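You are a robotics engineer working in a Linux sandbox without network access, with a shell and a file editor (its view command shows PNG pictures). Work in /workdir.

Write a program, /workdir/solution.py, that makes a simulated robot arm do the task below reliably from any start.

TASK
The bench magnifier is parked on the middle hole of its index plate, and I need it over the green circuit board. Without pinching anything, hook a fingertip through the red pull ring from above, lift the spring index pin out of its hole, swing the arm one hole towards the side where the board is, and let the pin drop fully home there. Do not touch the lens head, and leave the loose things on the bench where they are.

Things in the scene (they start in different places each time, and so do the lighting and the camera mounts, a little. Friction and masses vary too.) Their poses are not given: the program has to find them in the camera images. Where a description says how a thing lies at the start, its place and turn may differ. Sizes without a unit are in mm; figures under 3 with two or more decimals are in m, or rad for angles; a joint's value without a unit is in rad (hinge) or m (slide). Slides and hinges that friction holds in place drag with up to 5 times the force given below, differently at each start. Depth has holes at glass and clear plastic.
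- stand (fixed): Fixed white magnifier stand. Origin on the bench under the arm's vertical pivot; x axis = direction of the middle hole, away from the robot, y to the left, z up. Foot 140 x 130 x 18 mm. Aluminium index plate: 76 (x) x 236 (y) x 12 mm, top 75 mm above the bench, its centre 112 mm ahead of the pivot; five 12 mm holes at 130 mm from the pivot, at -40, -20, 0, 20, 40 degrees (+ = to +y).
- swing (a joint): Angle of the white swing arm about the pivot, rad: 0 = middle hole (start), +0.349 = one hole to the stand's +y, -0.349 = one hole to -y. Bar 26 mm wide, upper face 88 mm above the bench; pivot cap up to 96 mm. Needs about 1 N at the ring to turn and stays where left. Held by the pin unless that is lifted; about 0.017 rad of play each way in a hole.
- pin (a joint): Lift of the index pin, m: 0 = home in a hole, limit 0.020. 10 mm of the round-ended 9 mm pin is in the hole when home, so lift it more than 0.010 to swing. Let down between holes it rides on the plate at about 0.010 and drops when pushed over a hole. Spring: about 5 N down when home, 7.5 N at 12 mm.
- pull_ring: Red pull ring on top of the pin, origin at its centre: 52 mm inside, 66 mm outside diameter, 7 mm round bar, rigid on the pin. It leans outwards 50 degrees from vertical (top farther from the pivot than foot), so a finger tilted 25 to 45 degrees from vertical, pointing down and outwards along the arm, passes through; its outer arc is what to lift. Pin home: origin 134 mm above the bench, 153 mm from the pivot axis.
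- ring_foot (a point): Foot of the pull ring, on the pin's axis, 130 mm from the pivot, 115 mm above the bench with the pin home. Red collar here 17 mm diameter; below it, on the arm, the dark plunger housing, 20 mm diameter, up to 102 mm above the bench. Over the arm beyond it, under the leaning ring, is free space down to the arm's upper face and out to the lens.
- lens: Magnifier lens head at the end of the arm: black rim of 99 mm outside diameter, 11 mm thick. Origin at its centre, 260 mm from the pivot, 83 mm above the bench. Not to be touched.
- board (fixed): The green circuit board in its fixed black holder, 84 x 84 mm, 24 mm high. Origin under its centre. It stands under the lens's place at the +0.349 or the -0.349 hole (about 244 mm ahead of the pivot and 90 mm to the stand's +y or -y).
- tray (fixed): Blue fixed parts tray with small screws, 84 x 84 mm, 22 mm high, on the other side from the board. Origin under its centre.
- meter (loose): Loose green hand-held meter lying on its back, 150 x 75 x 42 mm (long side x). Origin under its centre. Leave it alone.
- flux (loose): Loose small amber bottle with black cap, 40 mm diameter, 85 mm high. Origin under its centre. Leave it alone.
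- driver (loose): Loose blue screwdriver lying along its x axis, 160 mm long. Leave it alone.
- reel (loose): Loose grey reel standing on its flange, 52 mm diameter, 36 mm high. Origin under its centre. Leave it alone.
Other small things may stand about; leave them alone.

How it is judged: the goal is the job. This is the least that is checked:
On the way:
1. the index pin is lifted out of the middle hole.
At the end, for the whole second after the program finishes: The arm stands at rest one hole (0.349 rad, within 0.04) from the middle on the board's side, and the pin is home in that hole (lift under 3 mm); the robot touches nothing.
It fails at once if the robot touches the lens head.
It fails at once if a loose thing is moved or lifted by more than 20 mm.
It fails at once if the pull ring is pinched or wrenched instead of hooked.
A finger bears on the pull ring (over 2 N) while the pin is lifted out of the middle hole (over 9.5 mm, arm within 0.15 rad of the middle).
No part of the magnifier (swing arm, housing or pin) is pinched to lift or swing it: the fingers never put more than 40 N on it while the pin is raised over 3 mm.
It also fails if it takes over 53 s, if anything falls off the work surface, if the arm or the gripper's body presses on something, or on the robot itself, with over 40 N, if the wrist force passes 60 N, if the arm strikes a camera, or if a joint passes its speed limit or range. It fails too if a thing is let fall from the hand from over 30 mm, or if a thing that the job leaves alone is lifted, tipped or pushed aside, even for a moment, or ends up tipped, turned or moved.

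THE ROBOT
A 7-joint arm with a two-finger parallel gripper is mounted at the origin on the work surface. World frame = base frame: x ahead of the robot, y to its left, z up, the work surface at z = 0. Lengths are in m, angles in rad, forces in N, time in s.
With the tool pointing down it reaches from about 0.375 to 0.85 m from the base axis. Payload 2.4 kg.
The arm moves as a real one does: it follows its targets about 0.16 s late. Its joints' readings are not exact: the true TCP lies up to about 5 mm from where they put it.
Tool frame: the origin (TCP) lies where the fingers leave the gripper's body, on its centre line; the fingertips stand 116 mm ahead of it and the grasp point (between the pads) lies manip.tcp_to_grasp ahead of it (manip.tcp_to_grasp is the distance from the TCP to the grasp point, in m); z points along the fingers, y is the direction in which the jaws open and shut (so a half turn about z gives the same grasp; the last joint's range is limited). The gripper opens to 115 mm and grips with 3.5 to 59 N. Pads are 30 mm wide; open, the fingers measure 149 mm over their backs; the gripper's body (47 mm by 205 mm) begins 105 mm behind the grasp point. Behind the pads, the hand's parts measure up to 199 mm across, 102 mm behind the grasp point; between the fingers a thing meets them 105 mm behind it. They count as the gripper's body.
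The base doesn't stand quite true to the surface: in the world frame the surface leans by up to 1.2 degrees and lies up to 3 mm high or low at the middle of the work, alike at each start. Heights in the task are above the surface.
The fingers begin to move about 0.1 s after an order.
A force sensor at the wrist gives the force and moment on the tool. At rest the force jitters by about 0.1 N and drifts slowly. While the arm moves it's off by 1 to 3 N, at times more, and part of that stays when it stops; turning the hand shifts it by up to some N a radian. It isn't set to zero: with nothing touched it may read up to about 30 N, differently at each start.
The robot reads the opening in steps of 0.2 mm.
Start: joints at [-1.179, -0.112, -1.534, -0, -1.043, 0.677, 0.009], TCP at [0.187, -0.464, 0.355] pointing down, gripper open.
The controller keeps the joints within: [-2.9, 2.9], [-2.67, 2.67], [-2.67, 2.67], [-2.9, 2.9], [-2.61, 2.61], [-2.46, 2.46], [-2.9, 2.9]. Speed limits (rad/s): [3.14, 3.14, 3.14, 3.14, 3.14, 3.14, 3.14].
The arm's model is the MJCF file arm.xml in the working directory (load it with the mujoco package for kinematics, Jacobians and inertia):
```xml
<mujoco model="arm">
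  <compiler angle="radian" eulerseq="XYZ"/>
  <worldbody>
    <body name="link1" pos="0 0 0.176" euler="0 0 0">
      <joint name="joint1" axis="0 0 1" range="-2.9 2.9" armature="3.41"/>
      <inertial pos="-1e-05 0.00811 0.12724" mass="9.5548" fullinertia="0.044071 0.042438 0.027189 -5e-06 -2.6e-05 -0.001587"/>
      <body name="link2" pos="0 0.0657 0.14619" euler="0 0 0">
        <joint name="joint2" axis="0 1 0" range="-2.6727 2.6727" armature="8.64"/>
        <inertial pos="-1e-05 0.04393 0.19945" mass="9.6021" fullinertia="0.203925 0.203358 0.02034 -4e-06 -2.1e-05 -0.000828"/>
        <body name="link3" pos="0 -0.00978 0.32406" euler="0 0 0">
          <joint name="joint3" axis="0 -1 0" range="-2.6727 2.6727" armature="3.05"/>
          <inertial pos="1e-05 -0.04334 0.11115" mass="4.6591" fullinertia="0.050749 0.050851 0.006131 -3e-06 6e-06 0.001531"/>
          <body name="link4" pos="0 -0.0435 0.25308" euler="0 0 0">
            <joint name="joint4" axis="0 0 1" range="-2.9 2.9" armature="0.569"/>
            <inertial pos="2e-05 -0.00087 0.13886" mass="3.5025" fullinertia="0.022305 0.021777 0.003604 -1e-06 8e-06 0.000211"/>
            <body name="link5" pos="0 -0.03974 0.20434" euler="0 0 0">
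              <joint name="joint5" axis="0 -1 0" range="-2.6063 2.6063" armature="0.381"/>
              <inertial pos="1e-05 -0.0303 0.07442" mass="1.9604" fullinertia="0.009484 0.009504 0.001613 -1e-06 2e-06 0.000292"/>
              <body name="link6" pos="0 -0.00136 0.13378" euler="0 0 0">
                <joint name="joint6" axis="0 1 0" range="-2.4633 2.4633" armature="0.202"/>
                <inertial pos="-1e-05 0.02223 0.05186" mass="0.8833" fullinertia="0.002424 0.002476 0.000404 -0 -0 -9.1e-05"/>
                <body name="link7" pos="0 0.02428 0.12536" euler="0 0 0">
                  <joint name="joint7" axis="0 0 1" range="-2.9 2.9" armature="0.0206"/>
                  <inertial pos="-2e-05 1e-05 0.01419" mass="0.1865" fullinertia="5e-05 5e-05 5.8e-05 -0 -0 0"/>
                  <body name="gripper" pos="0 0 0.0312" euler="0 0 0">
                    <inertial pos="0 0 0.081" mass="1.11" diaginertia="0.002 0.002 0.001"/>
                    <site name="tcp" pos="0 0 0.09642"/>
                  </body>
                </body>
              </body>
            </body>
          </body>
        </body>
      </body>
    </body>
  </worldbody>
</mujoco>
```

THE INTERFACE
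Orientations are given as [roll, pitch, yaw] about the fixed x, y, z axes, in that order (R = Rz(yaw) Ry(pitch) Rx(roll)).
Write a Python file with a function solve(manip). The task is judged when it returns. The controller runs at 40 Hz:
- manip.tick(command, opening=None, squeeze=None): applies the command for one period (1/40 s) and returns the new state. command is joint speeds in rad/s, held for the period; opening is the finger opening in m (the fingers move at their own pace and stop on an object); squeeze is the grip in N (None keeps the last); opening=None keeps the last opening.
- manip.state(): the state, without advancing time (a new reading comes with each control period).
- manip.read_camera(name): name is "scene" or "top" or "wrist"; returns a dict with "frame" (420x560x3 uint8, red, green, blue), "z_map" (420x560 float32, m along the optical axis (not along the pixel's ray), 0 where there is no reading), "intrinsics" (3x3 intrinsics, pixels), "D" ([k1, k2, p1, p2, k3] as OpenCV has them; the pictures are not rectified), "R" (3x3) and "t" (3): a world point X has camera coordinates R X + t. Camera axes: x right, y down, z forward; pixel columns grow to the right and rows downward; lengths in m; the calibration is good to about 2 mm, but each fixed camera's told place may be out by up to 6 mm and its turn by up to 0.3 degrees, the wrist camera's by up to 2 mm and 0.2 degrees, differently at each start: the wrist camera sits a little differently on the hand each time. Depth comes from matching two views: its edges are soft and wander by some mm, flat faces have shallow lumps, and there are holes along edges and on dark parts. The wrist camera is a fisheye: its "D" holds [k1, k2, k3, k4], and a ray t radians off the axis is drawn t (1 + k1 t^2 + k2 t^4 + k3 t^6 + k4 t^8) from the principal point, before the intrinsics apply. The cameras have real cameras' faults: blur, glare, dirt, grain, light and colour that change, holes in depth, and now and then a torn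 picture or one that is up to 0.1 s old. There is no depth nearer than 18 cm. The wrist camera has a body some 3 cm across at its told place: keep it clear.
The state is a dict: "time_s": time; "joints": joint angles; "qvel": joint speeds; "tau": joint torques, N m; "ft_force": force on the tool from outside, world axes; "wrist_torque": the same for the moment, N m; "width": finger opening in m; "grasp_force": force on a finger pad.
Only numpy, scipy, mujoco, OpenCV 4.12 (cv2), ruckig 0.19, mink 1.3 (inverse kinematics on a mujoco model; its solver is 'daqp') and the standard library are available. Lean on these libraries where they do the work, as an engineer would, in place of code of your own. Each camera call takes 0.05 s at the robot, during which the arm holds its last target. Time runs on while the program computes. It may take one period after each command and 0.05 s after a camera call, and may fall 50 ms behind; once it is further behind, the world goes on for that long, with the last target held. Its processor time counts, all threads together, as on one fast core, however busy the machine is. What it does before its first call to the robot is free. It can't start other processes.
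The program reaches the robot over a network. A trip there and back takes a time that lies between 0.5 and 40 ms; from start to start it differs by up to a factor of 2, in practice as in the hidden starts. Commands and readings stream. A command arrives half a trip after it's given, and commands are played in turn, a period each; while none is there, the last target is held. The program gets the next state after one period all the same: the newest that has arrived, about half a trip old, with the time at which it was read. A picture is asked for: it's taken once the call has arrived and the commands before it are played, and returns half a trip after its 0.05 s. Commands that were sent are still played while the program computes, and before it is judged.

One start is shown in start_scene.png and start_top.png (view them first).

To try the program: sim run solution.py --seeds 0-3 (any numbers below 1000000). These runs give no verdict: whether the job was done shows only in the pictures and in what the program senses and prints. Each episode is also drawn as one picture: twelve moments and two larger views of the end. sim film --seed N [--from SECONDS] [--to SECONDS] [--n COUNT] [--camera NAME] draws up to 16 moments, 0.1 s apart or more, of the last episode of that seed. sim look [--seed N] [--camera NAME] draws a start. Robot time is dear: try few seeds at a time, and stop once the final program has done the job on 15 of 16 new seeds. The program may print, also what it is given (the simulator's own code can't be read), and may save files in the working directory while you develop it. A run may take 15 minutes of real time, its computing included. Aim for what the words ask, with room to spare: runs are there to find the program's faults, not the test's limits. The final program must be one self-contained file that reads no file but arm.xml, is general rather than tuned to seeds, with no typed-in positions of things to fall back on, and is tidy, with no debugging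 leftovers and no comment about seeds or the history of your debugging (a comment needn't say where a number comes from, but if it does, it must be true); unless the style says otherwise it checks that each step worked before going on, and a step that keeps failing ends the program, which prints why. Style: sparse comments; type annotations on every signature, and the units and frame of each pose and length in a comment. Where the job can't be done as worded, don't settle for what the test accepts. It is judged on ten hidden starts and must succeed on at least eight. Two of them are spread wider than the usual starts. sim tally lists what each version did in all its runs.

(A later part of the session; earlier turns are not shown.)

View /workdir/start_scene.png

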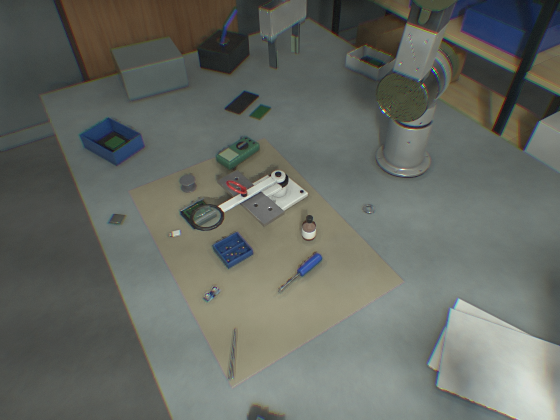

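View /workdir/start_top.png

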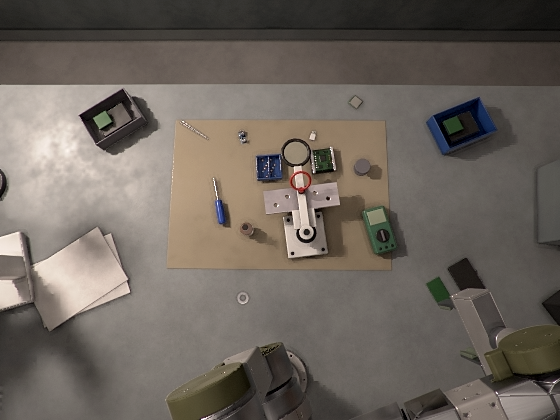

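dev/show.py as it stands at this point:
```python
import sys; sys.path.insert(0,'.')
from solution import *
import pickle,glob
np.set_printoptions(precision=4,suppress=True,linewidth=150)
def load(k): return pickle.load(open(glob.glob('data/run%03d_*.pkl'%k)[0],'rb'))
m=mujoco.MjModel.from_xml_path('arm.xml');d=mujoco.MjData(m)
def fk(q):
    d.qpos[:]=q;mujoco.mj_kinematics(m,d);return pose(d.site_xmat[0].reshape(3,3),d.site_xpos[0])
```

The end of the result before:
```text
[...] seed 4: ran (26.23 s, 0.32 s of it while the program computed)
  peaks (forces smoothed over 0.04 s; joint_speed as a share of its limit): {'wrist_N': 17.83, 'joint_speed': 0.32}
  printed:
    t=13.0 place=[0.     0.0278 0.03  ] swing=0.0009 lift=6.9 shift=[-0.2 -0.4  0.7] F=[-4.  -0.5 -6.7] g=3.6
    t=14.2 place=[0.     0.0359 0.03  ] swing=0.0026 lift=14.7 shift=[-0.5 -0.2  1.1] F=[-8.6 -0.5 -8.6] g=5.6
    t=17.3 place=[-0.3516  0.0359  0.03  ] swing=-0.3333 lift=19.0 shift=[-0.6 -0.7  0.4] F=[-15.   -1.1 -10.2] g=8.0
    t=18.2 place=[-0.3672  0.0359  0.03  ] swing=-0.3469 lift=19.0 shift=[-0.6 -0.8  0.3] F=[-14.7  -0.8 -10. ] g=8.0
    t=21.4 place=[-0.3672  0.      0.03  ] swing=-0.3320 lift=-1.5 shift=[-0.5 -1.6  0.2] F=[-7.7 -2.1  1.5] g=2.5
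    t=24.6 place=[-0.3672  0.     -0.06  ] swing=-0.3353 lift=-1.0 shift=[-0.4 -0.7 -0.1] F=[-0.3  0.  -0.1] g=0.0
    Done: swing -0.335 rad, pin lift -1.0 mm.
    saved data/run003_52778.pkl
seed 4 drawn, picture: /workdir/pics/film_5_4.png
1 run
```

```bash
cd /workdir; cat > dev/plot.py <<'E'
import sys; sys.path.insert(0,'dev')
from show import *
k=int(sys.argv[1]);t,s=load(k)
T=np.array([x[1]['time_s'] for x in t]);F=np.array([x[1]['ft_force'] for x in t]);G=np.array([x[1]['grasp_force'] for x in t]);W=np.array([x[1]['width'] for x in t])
P=[fk(x[1]['joints']) for x in t]
Q=np.cumsum([x[0] for x in t],0)/40; i0=np.searchsorted(T,float(sys.argv[2])); Q=Q-Q[i0]+t[i0][1]['joints']
for i in range(i0,len(t),10):
    z=P[i][:3,2];x=np.array([z[0],z[1],0]);x/=np.linalg.norm(x);R=np.column_stack([x,np.cross([0,0,1],x),[0,0,1]])
    tip=np.array([0,0,.116])
    print('%.2f'%T[i],np.round(transform(P[i],tip)*1e3,1),'err',np.round(R.T@(transform(P[i],tip)-transform(fk(Q[i]),tip))*1e3,1),'F',np.round(R.T@(F[i]-F[i0]),1),'g %.1f w %.1f'%(G[i],W[i]*1e3))
sh=[x for x in s if x[0]=='wrist'][3::2]
ims=[cv2.resize(x[2]['frame'][120:340,100:460,::-1],None,fx=1.5,fy=1.5,interpolation=cv2.INTER_CUBIC) for x in sh][:9]
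while len(ims)%3: ims.append(ims[0]*0)
cv2.imwrite('pics/a.png',np.vstack([np.hstack(ims[i:i+3]) for i in range(0,len(ims),3)]))
E
python dev/plot.py 3 7.2
```

View /workdir/pics/a.png

View /workdir/pics/film_5_4.png

```text
7.22 [ 628.  -116.1  228.5] err [0. 0. 0.] F [0. 0. 0.] g 0.0 w 114.9
7.47 [ 630.4 -116.1  225.9] err [-3.6  0.4  3.7] F [-0.2  0.9  0.1] g 0.0 w 114.9
7.72 [ 636.9 -116.5  217.1] err [-7.   1.4  5.4] F [-0.1  0.3  0.5] g 0.0 w 114.9
7.97 [ 647.3 -118.4  206.7] err [-5.6  1.8  4.8] F [-0.2  1.3 -0.3] g 0.0 w 114.9
8.22 [ 654.8 -121.4  198.6] err [-2.   0.4  1.3] F [-0.1  0.4 -0.1] g 0.0 w 114.9
8.47 [ 657.7 -122.4  195.9] err [ 0.7  0.1 -1.1] F [-0.6  0.8  0. ] g 0.0 w 114.9
8.72 [ 658.1 -122.5  196. ] err [ 1.1  0.1 -0.9] F [-0.3  0.6 -0.2] g 0.0 w 114.9
8.97 [ 658.2 -122.5  195.8] err [-0.3  0.1  0.5] F [0.3 0.5 0.1] g 0.0 w 114.9
9.22 [ 661.1 -123.1  193. ] err [-2.3  0.2  2.9] F [0.  0.5 0.7] g 0.0 w 114.9
9.47 [ 665.7 -124.2  187. ] err [-2.7  0.   2.4] F [0.1 0.7 0.3] g 0.0 w 114.9
9.72 [ 670.7 -125.2  181.7] err [-2.7  0.   2.6] F [-0.2  0.5  0.6] g 0.0 w 114.9
9.97 [ 675.7 -126.3  176.3] err [-2.7  0.1  2.6] F [-0.2 -0.6  0.3] g 0.0 w 114.9
10.22 [ 680.7 -127.3  170.8] err [-2.7  0.1  2.5] F [-0.2  1.3  0.5] g 0.0 w 114.9
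10.47 [ 685.5 -128.4  165.3] err [-1.4  0.   1. ] F [-0.3 -0.  -0.1] g 0.0 w 114.9
10.72 [ 687.8 -128.9  162.8] err [ 0.7  0.1 -1.3] F [-0.2  0.1 -0.1] g 0.0 w 114.9
10.97 [ 688.1 -128.9  163. ] err [ 1.   0.1 -1.1] F [-0.2  0.4  0.1] g 0.0 w 114.9
11.22 [ 688.1 -129.   163.1] err [ 1.1  0.1 -3.6] F [-0.3  0.3  0.2] g 0.0 w 114.9
11.47 [ 688.9 -129.5  165.3] err [ 2.1 -0.2 -6.5] F [-0.1  0.4 -0.2] g 0.0 w 114.9
11.72 [ 688.5 -129.9  171.8] err [ 1.9 -0.6 -4.9] F [ 0.1  1.  -0.4] g 0.0 w 114.9
11.97 [ 687.9 -129.3  176.9] err [ 1.3 -0.1 -4.8] F [-0.1  0.2  0.5] g 0.0 w 114.9
12.22 [ 686.3 -129.1  180.2] err [-0.2 -0.2 -6.5] F [-0.2  0.4 -3.3] g 1.1 w 114.9
12.47 [ 685.4 -128.9  184.1] err [-1.1 -0.2 -7.2] F [-1.2 -0.1 -5.7] g 2.4 w 114.9
12.72 [ 685.5 -128.9  188.2] err [-1.  -0.2 -3.7] F [-3.3 -0.  -6.5] g 3.3 w 115.2
12.97 [ 685.6 -128.9  188.7] err [-0.9 -0.2 -3.2] F [-3.8 -0.2 -6.6] g 3.6 w 115.2
13.43 [ 685.7 -128.9  189.1] err [-0.8 -0.2 -4.4] F [-4.4  0.1 -6.9] g 3.8 w 115.2
13.68 [ 686.  -128.7  191.9] err [-0.4  0.2 -6.6] F [-8.4  0.3 -7.6] g 5.1 w 115.2
13.93 [ 685.9 -128.7  195.8] err [-0.5  0.2 -4.2] F [-8.5 -0.1 -8.4] g 5.6 w 115.2
14.18 [ 685.9 -128.7  196.4] err [-0.5  0.2 -3.6] F [-8.  -0.  -8.7] g 5.6 w 115.2
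14.59 [ 685.9 -128.7  196.4] err [-0.5  1.4 -3.6] F [-8.4 -0.2 -8.8] g 5.6 w 115.2
14.84 [ 684.9 -133.2  196.7] err [-0.3  5.  -3.2] F [-8.3  0.6 -8.6] g 5.7 w 115.2
15.09 [ 682.7 -141.7  198.1] err [-0.2  5.5 -1.8] F [-10.9   0.4 -10. ] g 6.3 w 115.2
15.34 [ 680.2 -150.2  199.9] err [-0.1  5.8  0.1] F [-11.2   0.7  -9.7] g 7.0 w 115.2
15.59 [ 677.2 -158.4  200.9] err [-0.2  6.2  1.2] F [-12.6   0.9 -10.5] g 7.4 w 115.2
15.84 [ 673.9 -166.6  200.8] err [-0.2  6.6  1.1] F [-13.5   0.4 -11.1] g 7.5 w 115.2
16.09 [ 670.4 -174.5  200.7] err [-0.2  7.1  1.1] F [-13.3  -0.1 -11.5] g 7.6 w 115.2
16.34 [ 666.7 -182.2  200.5] err [-0.2  7.6  1. ] F [-13.8   0.2 -11.3] g 7.7 w 115.2
16.59 [ 662.6 -189.7  200.4] err [-0.2  8.2  0.9] F [-12.7  -1.2 -11.1] g 7.8 w 115.2
16.84 [ 658.5 -196.7  200.2] err [-0.3  5.3  0.9] F [-15.3  -0.3 -10. ] g 7.9 w 115.2
17.09 [ 657.1 -199.   200.1] err [-0.4  2.6  0.8] F [-14.6  -0.  -10.2] g 8.0 w 115.2
17.50 [ 657.  -199.2  200.2] err [-0.4  2.5  0.8] F [-14.6  -0.2 -10.3] g 8.0 w 115.2
17.75 [ 656.4 -200.   200.1] err [-0.4  4.7  0.8] F [-13.9   0.  -10.3] g 8.1 w 115.2
18.00 [ 655.3 -201.7  200.1] err [-0.4  2.9  0.8] F [-14.8  -0.  -10.2] g 8.0 w 115.2
18.42 [ 655.2 -201.9  200.1] err [-0.4  2.7  0.8] F [-14.6  -0.3 -10.1] g 8.0 w 115.2
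18.67 [ 655.2 -202.1  200.1] err [-0.3  2.5  3. ] F [-15.3   0.   -9.2] g 7.9 w 115.2
18.92 [ 654.5 -202.9  197.3] err [-0.5  1.4  4. ] F [-12.8  -0.4  -8.7] g 7.0 w 115.2
19.17 [ 654.5 -203.1  193.9] err [-0.5  1.2  4.3] F [-12.4   0.1  -8.1] g 6.7 w 115.2
19.42 [ 654.5 -203.3  190.4] err [-0.5  1.   4.5] F [-13.2  -0.5  -7.4] g 6.6 w 115.2
19.67 [ 654.7 -203.3  186.8] err [-0.4  1.   4.7] F [-13.3  -0.1  -6. ] g 6.5 w 115.2
19.92 [ 654.8 -203.4  183.2] err [-0.3  0.9  4.8] F [-13.9  -0.5  -5.2] g 6.5 w 115.2
20.17 [ 655.  -203.4  179.7] err [-0.2  1.   5. ] F [-14.5  -0.3  -3.5] g 5.9 w 115.2
20.42 [ 656.3 -204.1  178.5] err [1.2 1.  7.6] F [-16.5  -1.7   1.6] g 5.8 w 115.2
20.67 [ 658.6 -203.9  176.6] err [3.  2.4 9.4] F [-14.   -1.2   2.1] g 5.0 w 115.2
20.92 [ 661.3 -203.8  174.7] err [ 5.1  3.9 10.9] F [-9.4 -1.6  0.6] g 3.4 w 115.2
21.17 [ 662.3 -204.2  173.4] err [6.2 4.  9.9] F [-7.7 -2.1  1.4] g 2.5 w 114.9
21.57 [ 662.3 -204.3  173.3] err [6.3 4.  9.8] F [-7.3 -2.1  1.1] g 2.6 w 114.9
21.82 [ 662.3 -204.3  173.3] err [6.3 4.  9.8] F [-7.4 -1.9  1.1] g 2.5 w 114.9
22.07 [ 662.4 -204.3  173.3] err [6.5 4.  9.6] F [-7.4 -2.1  1.2] g 2.5 w 114.9
22.32 [ 662.4 -203.9  173.2] err [10.2  4.3  5.3] F [-5.3 -2.8  1. ] g 2.0 w 114.9
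22.57 [ 658.5 -199.5  175.7] err [12.6  5.8 -0.7] F [ 0.6  0.4 -0.6] g 0.0 w 114.9
22.82 [ 646.8 -196.   180.7] err [ 9.3  2.6 -4.8] F [-0.9 -0.7  0.1] g 0.0 w 114.9
23.07 [ 637.6 -191.2  187.7] err [ 7.4  1.6 -7. ] F [-0.5 -0.4 -0.2] g 0.0 w 114.9
23.32 [ 629.8 -186.7  196.3] err [ 7.   1.2 -7.5] F [-0.4  0.3 -0.5] g 0.0 w 114.9
23.57 [ 622.5 -182.2  205.3] err [ 6.9  1.  -7.7] F [ 0.3 -0.  -1. ] g 0.0 w 114.9
23.82 [ 615.3 -177.6  214.5] err [ 6.8  1.  -7.6] F [0.8 0.3 0.7] g 0.0 w 114.9
24.07 [ 608.7 -173.2  223.3] err [ 4.6  1.2 -4.9] F [0.2 0.5 0.6] g 0.0 w 114.9
24.32 [ 605.1 -170.9  227.6] err [ 1.4  1.1 -1.7] F [-0.   0.3  0. ] g 0.0 w 114.9
24.57 [ 604.5 -170.7  227.8] err [ 0.7  0.9 -1.5] F [-0.5  0.  -0.2] g 0.0 w 114.9
```

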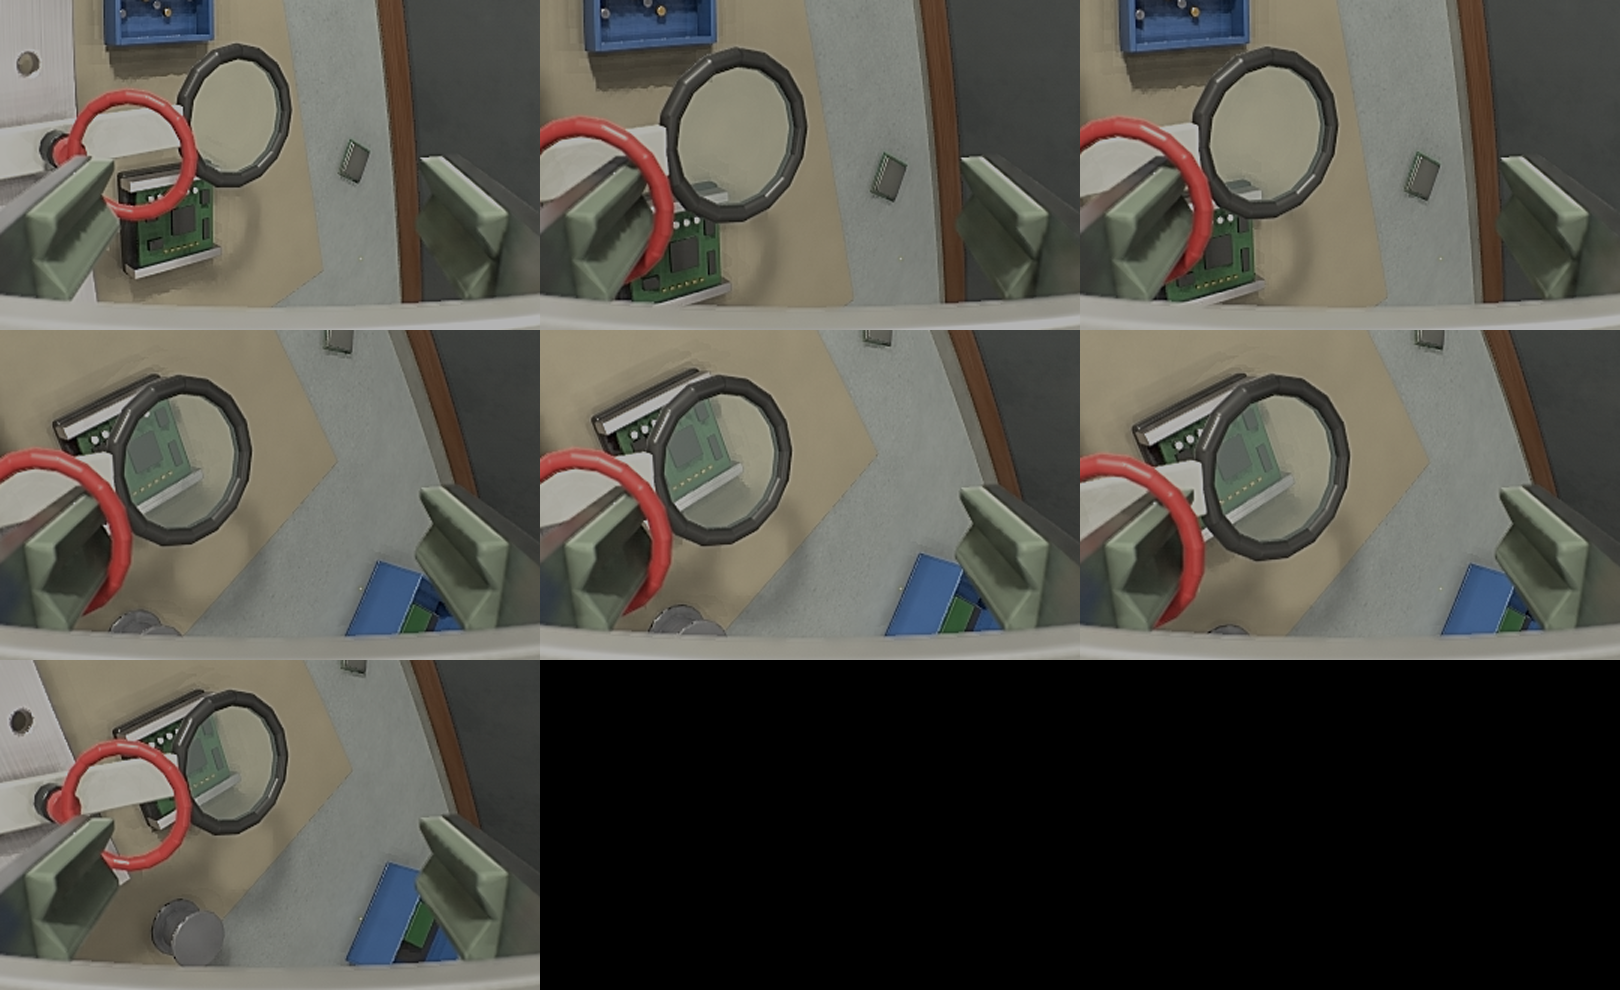

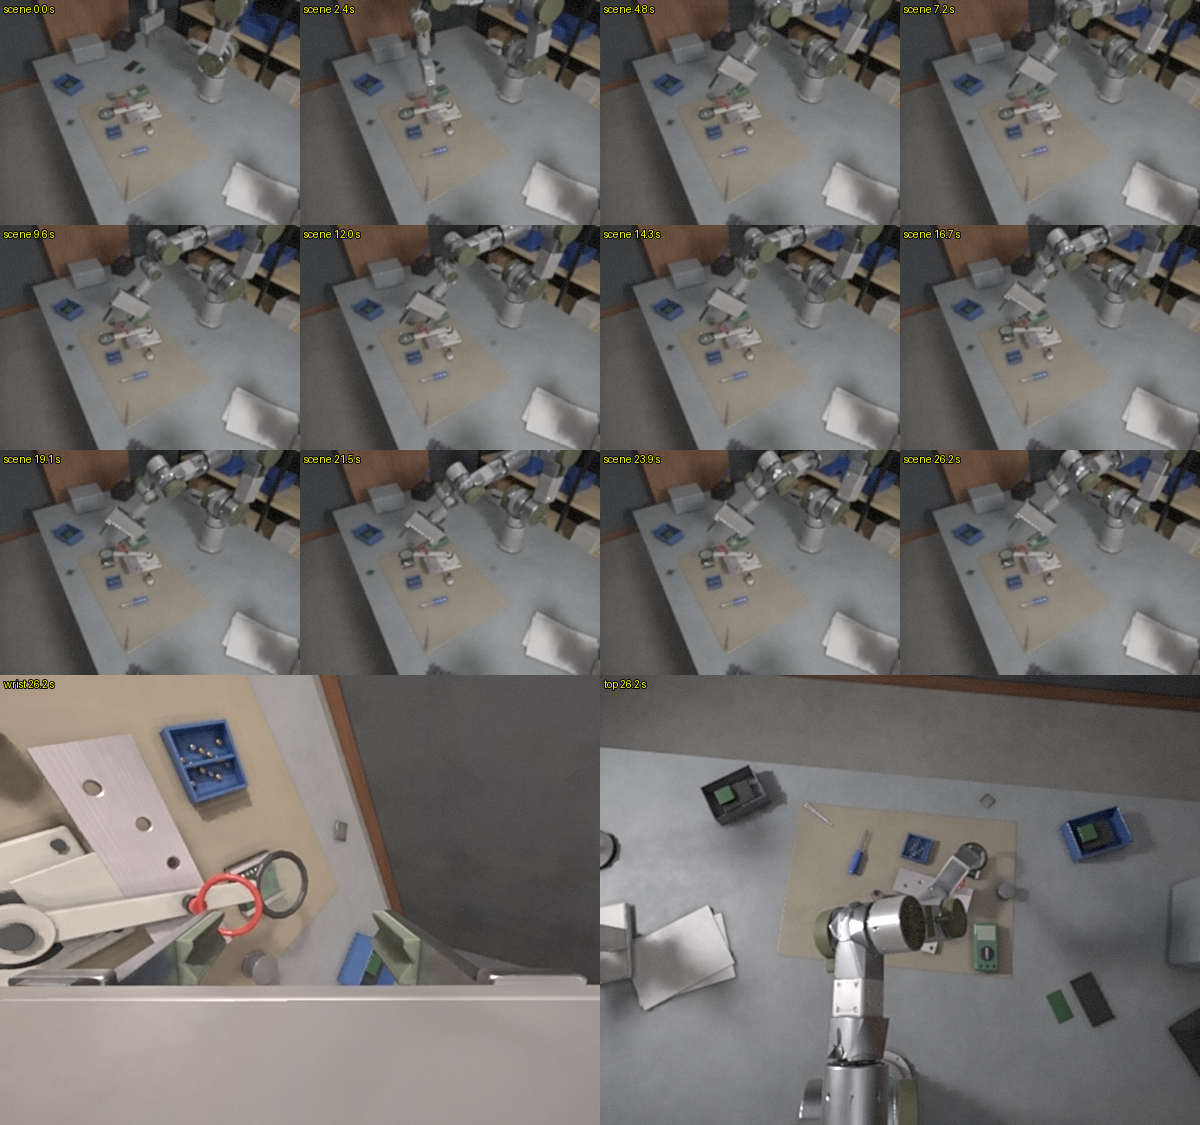

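```bash
cd /workdir; python - <<'E'
import sys; sys.path.insert(0,'dev')
from show import *
t,s=load(3)
T=np.array([x[1]['time_s'] for x in t]);q=np.array([x[1]['joints'] for x in t]);C=np.array([x[0] for x in t]);tau=np.array([x[1]['tau'] for x in t])
Q=np.cumsum(C,0)/40+np.array([-1.179, -0.112, -1.534, -0, -1.043, 0.677, 0.009])
np.set_printoptions(precision=1,suppress=True,linewidth=200,formatter={'float':lambda x:'%6.1f'%x})
for i in range(100,len(t),10):
    d.qpos[:]=q[i];d.qvel[:]=0;mujoco.mj_forward(m,d)
    print('%5.2f'%T[i],(q[i]-Q[i-6])*1e3,'v',C[i-6]*1e3,'tau',tau[i]-d.qfrc_bias)
E
```

```text
 3.00 [  -0.2    2.2    2.8    0.2   -0.1   -0.3    0.1] v [   3.1  -35.1  -46.6   -5.1   -6.9  -66.6 -101.7] tau [   8.9  -19.8   -8.9    1.8   -2.0   -1.5   -0.3]
 3.25 [  -0.7    8.2   10.4    4.8    0.8    7.3   10.9] v [  18.2 -207.1 -275.1  -30.4  -40.5 -392.8 -600.0] tau [   9.1  -24.6  -13.0   -2.8   -2.2   -1.6   -0.4]
 3.50 [  -1.0   12.8   17.7    5.9    1.6   18.3   27.0] v [  30.2 -344.6 -457.8  -50.6  -67.3 -653.6 -998.3] tau [   8.8  -21.5  -12.5   -2.5   -2.1   -1.6   -0.4]
 3.75 [  -1.1   12.5   19.0    6.2    1.6   21.5   30.9] v [  30.3 -345.2 -458.5  -50.7  -67.5 -654.7 -1000.0] tau [   8.8  -19.4  -12.0   -2.5   -2.2   -1.6   -0.4]
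 4.00 [  -1.0   11.7   18.9    6.3    1.5   22.1   31.0] v [  30.3 -345.2 -458.5  -50.7  -67.5 -654.7 -1000.0] tau [   8.8  -19.2  -12.0   -2.5   -2.1   -1.6   -0.4]
 4.25 [  -1.1   10.9   18.9    6.3    1.3   22.7   31.1] v [  30.3 -345.2 -458.5  -50.7  -67.5 -654.7 -1000.0] tau [   8.9  -19.0  -12.0   -2.5   -2.1   -1.6   -0.4]
 4.50 [  -1.0   10.0   18.9    6.4    1.1   23.8   32.1] v [  28.3 -323.3 -429.4  -47.4  -63.2 -613.1 -936.5] tau [   8.7  -15.2  -10.1   -2.5   -2.1   -1.5   -0.4]
 4.75 [  -0.6    4.8   13.0    6.0    0.2   17.2   21.9] v [  13.5 -154.4 -205.1  -22.7  -30.2 -292.9 -447.4] tau [   8.5  -11.3   -7.7   -2.5   -2.0   -1.3   -0.3]
 5.00 [  -0.3   -0.0    4.7    3.0   -0.1    5.1    5.4] v [   0.3   -3.8   -5.0   -0.6   -0.7   -7.1  -10.9] tau [   8.8  -13.1   -8.4   -2.4   -2.1   -1.3   -0.3]
 5.25 [  -0.3   -0.1    1.4    0.8   -0.1    0.7    0.0] v [   0.0    0.0    0.0    0.0    0.0    0.0    0.0] tau [   8.8  -12.0   -9.4   -2.4   -2.0   -1.3   -0.3]
 5.50 [  -0.2   -0.1    0.7    0.3   -0.1    0.2   -0.1] v [   0.0    0.0    0.0    0.0    0.0    0.0    0.0] tau [   9.0  -10.7   -9.3   -2.4   -1.8   -1.3   -0.3]
 5.75 [   0.4   -0.6    0.5    0.1   -0.3    0.1   -0.2] v [   0.0    0.0    0.0    0.0    0.0    0.0    0.0] tau [   6.4   -5.8   -9.3   -2.5   -1.4   -1.4   -0.3]
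 6.17 [   0.4   -0.7    0.4    0.0   -0.3    0.0   -0.2] v [   0.0    0.0    0.0    0.0    0.0    0.0    0.0] tau [   3.9    1.0   -9.2   -2.5   -0.9   -1.3   -0.3]
 6.42 [  -2.3   -3.5   -4.4    1.9   -1.9   -3.0   -4.1] v [  33.4   28.7   30.0  -59.4   10.3   16.8   88.3] tau [   8.5   15.3    8.8   -2.3    1.1    0.3    0.3]
 6.67 [  -0.6   -0.7   -1.6    0.1   -0.9   -2.7   -0.7] v [   0.0    0.0    0.0    0.0    0.0    0.0    0.0] tau [   8.8   14.6    8.3   -2.4    1.6    1.6    0.3]
 6.92 [  -0.3   -0.0   -0.1   -0.0   -0.3   -0.8   -0.3] v [   0.0    0.0    0.0    0.0    0.0    0.0    0.0] tau [   8.8   14.4    8.9   -2.5    1.8    1.5    0.3]
 7.17 [  -0.2    0.2   -0.1   -0.2   -0.1   -0.5   -0.3] v [   0.1   -6.0   24.6    8.9   -0.7   30.3    5.6] tau [   8.8   15.1    9.1   -2.3    1.8    1.5    0.3]
 7.42 [   0.3   -1.0    0.4   -0.2   -0.5    0.6   -0.2] v [  -4.0   57.6    6.5   -0.3   42.3   -8.9    0.4] tau [   6.3   17.7    8.9   -2.1    1.9    1.0    0.3]
 7.67 [   1.9   -2.7    0.1   -0.0   -1.9    4.1   -0.2] v [  -8.6  130.7   17.5   -1.2   96.1  -17.4    1.3] tau [  -2.4   18.0    9.0   -2.1    1.9   -1.5    0.3]
 7.92 [   3.0   -3.4   -0.3    0.4   -2.9    1.8   -0.2] v [  -9.0  147.4   24.2   -2.1  108.5  -15.1    2.1] tau [  -8.8   15.4    9.1   -2.7    1.8   -1.3    0.3]
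 8.17 [   0.7   -2.5   -0.3    0.1   -2.4    0.7   -0.3] v [  -5.1   89.5   16.9   -1.7   66.0   -6.9    1.6] tau [  -8.5   12.5    9.2   -2.5    1.7   -1.3    0.3]
 8.42 [  -0.1   -0.9    0.1    0.1   -0.9    0.2   -0.2] v [  -0.8   15.2    3.0   -0.3   11.2   -1.0    0.3] tau [  -8.5   12.5    9.0   -2.4    1.7   -1.3    0.3]
 8.67 [  -0.2   -0.3    0.5    0.0    0.0    0.0   -0.2] v [   0.0    0.0    0.0    0.0    0.0    0.0    0.0] tau [  -8.7   14.8    8.8   -2.4    1.8   -1.3    0.3]
 8.92 [  -0.2   -0.1    0.5    0.0    0.1    0.1   -0.1] v [  -0.1    1.7    0.3   -0.0    1.3   -0.1    0.0] tau [  -8.7   15.5    8.8   -2.5    1.8   -1.4    0.3]
 9.17 [  -0.0   -1.3    0.3    0.2   -0.6   -0.1   -0.2] v [  -3.6   65.9   13.5   -1.4   48.5   -3.9    1.4] tau [  -8.8   17.5    8.8   -2.7    1.8   -1.3    0.3]
 9.42 [  -0.2   -1.6   -0.1    0.0   -1.4    0.1   -0.2] v [  -4.0   75.5   16.5   -1.8   55.7   -3.5    1.7] tau [  -8.7   15.3    9.1   -2.5    1.8   -1.3    0.3]
 9.67 [  -0.1   -1.8   -0.1    0.1   -1.5    0.1   -0.2] v [  -3.9   75.9   17.7   -2.0   56.0   -2.4    1.9] tau [  -8.7   15.5    9.0   -2.4    1.8   -1.3    0.3]
 9.92 [  -0.1   -1.9   -0.1    0.1   -1.5    0.1   -0.3] v [  -3.7   76.3   18.8   -2.2   56.3   -1.3    2.1] tau [  -8.7   15.5    9.0   -2.4    1.8   -1.3    0.3]
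10.17 [  -0.1   -1.9   -0.1    0.1   -1.5    0.0   -0.3] v [  -3.6   76.6   19.9   -2.3   56.5   -0.3    2.2] tau [  -8.7   15.6    9.0   -2.5    1.8   -1.4    0.3]
10.42 [  -0.1   -2.0   -0.2    0.1   -1.6   -0.1   -0.3] v [  -3.5   75.1   20.5   -2.5   55.4    0.7    2.3] tau [  -8.7   14.7    8.9   -2.4    1.8   -1.3    0.3]
10.67 [  -0.2   -0.5    0.1    0.0   -0.7   -0.2   -0.3] v [  -0.4    9.5    2.7   -0.3    7.0    0.2    0.3] tau [  -8.6   12.9    9.0   -2.5    1.7   -1.1    0.3]
10.92 [  -0.2   -0.1    0.5   -0.0    0.1   -0.2   -0.2] v [   0.0    0.0    0.0    0.0    0.0    0.0    0.0] tau [  -8.7   14.9    8.7   -2.4    1.8   -1.0    0.3]
11.17 [  -0.2   -0.1    0.4   -0.0    0.1   -0.3   -0.1] v [  -0.2   -2.4    1.9    0.7   -1.2    3.0   -1.0] tau [  -8.9   13.4    9.4   -2.3    1.7   -0.8    0.3]
11.42 [   0.0    4.3    0.1   -1.4    2.5   -4.6    1.3] v [  -2.1  -24.5   19.8    7.5  -12.5   31.5   -9.9] tau [  -8.9  -18.4    8.7   -0.6   -0.7    1.7   -0.3]
11.67 [  -0.3    2.9    0.1   -3.0    2.5   -2.2    0.5] v [  -2.0  -24.0   20.2    7.1  -12.0   31.9   -9.4] tau [  -8.6  -15.7    8.6    2.6   -2.2    1.6   -0.3]
11.92 [  -0.2    1.1   -0.2   -1.0    1.0   -1.3    0.2] v [  -2.0  -23.4   20.6    6.8  -11.5   32.3   -9.0] tau [  -8.7  -16.1    9.0    2.3   -2.1    1.5   -0.3]
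12.17 [  -0.2    1.1   -0.8   -0.5   -0.3    0.1   -0.1] v [  -1.9  -22.8   21.1    6.5  -11.0   32.6   -8.7] tau [  -8.5  -17.7   10.5    2.4   -1.6    1.1   -0.3]
12.42 [  -0.2    1.5   -1.9   -0.1   -1.4    1.4   -0.1] v [  -1.8  -22.3   21.5    6.2  -10.5   33.0   -8.3] tau [  -8.4  -20.6   13.5    2.3   -0.6    0.3   -0.3]
12.67 [  -0.2    0.9   -1.1   -0.1   -1.8    1.8   -0.1] v [  -0.6   -7.4    7.4    2.0   -3.4   11.3   -2.7] tau [  -8.4  -19.7   14.3    2.3    0.4   -0.5   -0.3]
12.92 [  -0.2    0.4   -0.3    0.0   -2.1    2.4   -0.3] v [   0.0    0.0    0.0    0.0    0.0    0.0    0.0] tau [  -8.3  -21.3   15.5    2.2    1.9   -1.3   -0.2]
13.38 [  -0.2    0.1    0.2    0.1   -2.5    2.7   -0.3] v [  -0.0   -0.1    0.1    0.0   -0.1    0.2   -0.0] tau [  -8.2  -21.7   16.0    2.2    5.4   -3.6   -0.2]
13.62 [  -0.0    0.8   -1.0   -0.0   -2.0    0.0   -0.1] v [  -1.7  -21.0   21.5    5.7   -9.6   32.8   -7.7] tau [  -9.2  -22.8   17.9    2.1    5.2   -2.2   -0.2]
13.88 [   0.0    1.1   -2.0    0.2   -0.5    0.1   -0.0] v [  -1.2  -15.2   16.3    4.1   -6.8   24.6   -5.5] tau [  -8.5  -22.3   18.6    2.0    3.6   -2.5   -0.2]
14.12 [  -0.1    0.6   -1.6    0.4   -0.2    1.5   -0.3] v [   0.0    0.0    0.0    0.0    0.0    0.0    0.0] tau [  -8.6  -23.1   19.1    2.0    3.3   -2.6   -0.2]
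14.54 [  -0.1    0.6   -1.6    0.5   -0.2    1.5   -0.2] v [   0.0    0.0    0.0    0.0    0.0    0.0    0.0] tau [  -8.4  -23.2   19.1    1.9    3.2   -2.6   -0.2]
14.79 [  -4.0    0.3   -1.1    8.7   -0.3    1.6   -4.0] v [  52.3    3.3   -6.2 -173.0   -3.6    2.8  256.5] tau [   8.9  -20.7   16.8   -4.3    3.4   -2.6    0.4]
15.04 [  -7.7   -1.0    1.0   14.5   -1.3    2.7  -12.0] v [  70.5    6.1  -10.0 -235.1   -8.1   11.1  351.1] tau [   8.2  -13.7   10.5   -4.0    3.9   -3.0    0.4]
15.29 [  -7.6   -2.6    3.3   15.8   -2.5    4.1  -12.6] v [  67.2    7.5  -10.9 -226.4  -11.2   18.3  342.3] tau [   7.8   -5.0    3.2   -4.5    4.6   -3.5    0.4]
15.54 [  -7.4   -4.6    4.1   16.8   -3.0    4.5  -12.8] v [  63.4    9.0  -11.2 -215.5  -14.2   25.0  331.1] tau [   7.6    5.6    2.8   -5.0    4.8   -3.6    0.4]
15.79 [  -7.1   -5.5    3.8   17.4   -2.6    4.1  -12.6] v [  59.2   10.4  -11.0 -202.9  -17.1   31.1  318.3] tau [   7.4    6.6    3.2   -5.5    4.7   -3.6    0.5]
16.04 [  -6.8   -5.6    3.8   18.1   -2.1    3.4  -12.5] v [  54.8   11.9  -10.2 -189.3  -19.8   36.7  304.3] tau [   7.2    6.7    3.2   -5.9    4.6   -3.5    0.5]
16.29 [  -6.5   -5.6    3.8   18.6   -1.6    2.6  -12.3] v [  50.5   13.2   -9.0 -175.1  -22.4   41.6  289.7] tau [   6.9    6.8    3.1   -6.3    4.5   -3.3    0.5]
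16.54 [  -6.2   -5.7    3.8   19.1   -1.0    1.8  -12.2] v [  46.2   14.5   -7.4 -160.8  -24.8   46.0  275.1] tau [   6.7    6.9    3.1   -6.7    4.3   -3.2    0.5]
16.79 [  -6.0   -5.8    3.8   19.7   -0.4    0.9  -12.5] v [  39.1   14.6   -5.1 -136.2  -25.0   46.2  242.0] tau [   6.1    6.7    3.0   -6.9    4.1   -3.1    0.5]
17.04 [  -4.8   -5.3    3.8   16.4   -0.7    1.6   -6.5] v [   0.4    0.2   -0.0   -1.5   -0.3    0.5    2.7] tau [   6.1    6.6    3.0   -7.0    4.1   -3.0    0.5]
17.45 [  -4.5   -5.3    3.7   15.2   -0.9    2.1   -3.9] v [   0.0    0.0    0.0    0.0    0.0    0.0    0.0] tau [   6.3    6.8    3.0   -7.2    4.1   -3.0    0.6]
17.70 [  -4.6   -5.4    3.6   15.3   -0.9    2.1   -3.6] v [   9.7    3.9   -1.1  -33.9   -6.7   12.4   61.4] tau [   6.7    8.0    3.1   -7.4    4.0   -3.0    0.6]
17.95 [  -4.9   -5.4    3.7   16.9   -0.4    1.3   -6.8] v [   3.5    1.5   -0.4  -12.3   -2.6    4.7   22.5] tau [   6.0    6.7    3.0   -7.1    4.0   -2.9    0.6]
18.20 [  -4.5   -5.3    3.7   15.6   -0.6    1.8   -4.1] v [   0.0    0.0    0.0    0.0    0.0    0.0    0.0] tau [   6.2    6.9    3.0   -7.3    4.0   -2.9    0.6]
18.62 [  -4.4   -5.3    3.7   15.4   -0.6    1.9   -3.9] v [   0.5    2.1   -2.4   -2.4    0.8   -2.9    3.6] tau [   6.5    7.5    2.6   -7.3    4.0   -3.1    0.6]
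18.87 [  -4.7   -6.1    5.1   15.2   -1.1    5.4   -4.2] v [   4.0   16.4  -19.0  -18.9    6.2  -22.6   28.7] tau [   6.3    8.1    1.3   -6.8    5.0   -5.2    0.5]
19.12 [  -4.7   -6.3    5.8   14.8   -2.3    5.6   -4.2] v [   4.0   16.8  -18.8  -19.4    6.5  -22.3   29.3] tau [   6.4    8.5    0.6   -6.6    6.2   -5.1    0.5]
19.37 [  -4.8   -6.4    6.1   14.6   -3.2    5.1   -4.2] v [   4.1   17.1  -18.7  -19.9    6.7  -22.1   29.9] tau [   6.5    9.0    0.2   -6.5    6.9   -5.0    0.5]
19.62 [  -4.7   -6.5    6.2   14.6   -3.3    5.0   -4.2] v [   4.2   17.4  -18.5  -20.5    7.0  -21.8   30.5] tau [   6.4    9.3    0.0   -6.5    6.9   -5.0    0.5]
19.87 [  -4.7   -6.7    6.4   14.6   -3.4    5.1   -4.3] v [   4.3   17.7  -18.4  -21.0    7.3  -21.5   31.1] tau [   6.4    9.7   -0.2   -6.4    7.0   -5.0    0.5]
20.12 [  -4.7   -6.8    6.6   14.6   -3.4    5.0   -4.4] v [   4.3   18.0  -18.2  -21.6    7.6  -21.2   31.7] tau [   6.3   10.0   -0.4   -6.4    7.0   -5.0    0.5]
20.37 [  -4.7   -7.9    8.2   13.1   -3.8    4.8   -4.7] v [   4.4   18.4  -18.1  -22.2    7.9  -20.9   32.4] tau [   6.6   13.6   -3.2   -5.5    7.2   -4.9    0.5]
20.62 [  -5.0   -8.3    9.2   12.0   -1.7    2.3   -3.9] v [   4.5   18.7  -18.0  -22.8    8.2  -20.6   33.1] tau [   6.9   14.1   -4.5   -5.0    6.2   -4.2    0.5]
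20.87 [  -5.5   -8.0    9.8   10.5    1.4   -1.1   -3.4] v [   4.6   19.0  -17.8  -23.4    8.5  -20.3   33.8] tau [   8.0   13.2   -5.3   -4.1    4.6   -3.3    0.4]
21.12 [  -6.0   -8.1   10.5    8.8    2.7   -2.5   -3.6] v [   1.0    4.2   -3.8   -5.2    1.9   -4.3    7.5] tau [   8.6   13.5   -6.5   -3.2    4.2   -2.9    0.4]
21.37 [  -6.0   -7.8   10.3    8.2    2.9   -3.1   -2.8] v [   0.0    0.0    0.0    0.0    0.0    0.0    0.0] tau [   8.6   14.4   -6.8   -3.2    4.2   -3.0    0.4]
21.77 [  -5.9   -7.8   10.2    8.2    2.9   -3.1   -2.8] v [   0.0    0.0    0.0    0.0    0.0    0.0    0.0] tau [   8.6   14.4   -6.8   -3.2    4.2   -3.0    0.4]
22.02 [  -6.0   -7.8   10.3    8.2    2.9   -3.1   -2.8] v [   0.0    0.0    0.0    0.0    0.0    0.0    0.0] tau [   8.6   14.4   -6.8   -3.3    4.2   -3.0    0.5]
22.27 [  -6.3   -5.8   10.6    7.4    4.5   -3.2   -2.7] v [  10.1  -28.6   -6.5    6.1  -21.9    1.9   -5.2] tau [   9.3   -5.7   -7.3   -2.7    2.5   -2.9    0.3]
22.52 [  -5.7    1.6    8.6    3.7   10.3   -7.0    1.1] v [  35.9  -99.4  -21.5   20.3  -76.4    8.2  -17.2] tau [   9.4  -20.9   -9.1   -1.8   -2.2   -0.8   -0.3]
22.77 [  -2.1    2.6    3.3   -1.9    5.5   -5.5    0.8] v [  44.2 -117.0  -22.7   21.7  -90.3   12.7  -18.3] tau [   8.9  -17.1   -9.3    2.1   -2.1    1.4   -0.3]
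23.02 [  -1.3    3.0    1.4   -1.5    3.5   -2.1    0.4] v [  45.9 -115.5  -19.6   19.0  -89.4   15.9  -16.1] tau [   9.0  -17.1   -9.4    2.5   -2.1    1.5   -0.3]
23.27 [  -1.4    3.1    1.0   -0.8    2.9   -1.1    0.2] v [  47.7 -113.8  -16.6   16.4  -88.5   19.1  -13.8] tau [   9.0  -16.9   -9.4    2.5   -2.1    1.5   -0.3]
23.52 [  -1.5    3.1    0.9   -0.5    2.6   -0.8    0.2] v [  49.7 -112.0  -13.5   13.7  -87.4   22.3  -11.5] tau [   9.0  -16.9   -9.5    2.5   -2.1    1.5   -0.3]
23.77 [  -1.6    3.0    0.7   -0.3    2.6   -0.7    0.1] v [  51.7 -110.0  -10.4   11.1  -86.3   25.6   -9.2] tau [   9.1  -16.8   -9.4    2.5   -2.1    1.5   -0.3]
24.02 [  -1.7    2.8    0.7   -0.3    2.5   -0.8    0.0] v [  47.3  -94.8   -6.4    7.4  -74.7   25.4   -6.0] tau [   8.7  -14.8   -9.5    2.5   -2.1    1.5   -0.3]
24.27 [  -0.9    1.3    0.5   -0.1    1.4   -0.5   -0.1] v [  15.5  -29.9   -1.5    1.9  -23.6    8.6   -1.5] tau [   8.4  -13.6   -9.5    2.5   -2.0    1.5   -0.3]
24.52 [  -0.3    0.4    0.3    0.0    0.2   -0.0   -0.2] v [   0.0    0.0    0.0    0.0    0.0    0.0    0.0] tau [   8.9  -15.8   -9.3    2.5   -2.1    1.5   -0.3]
```

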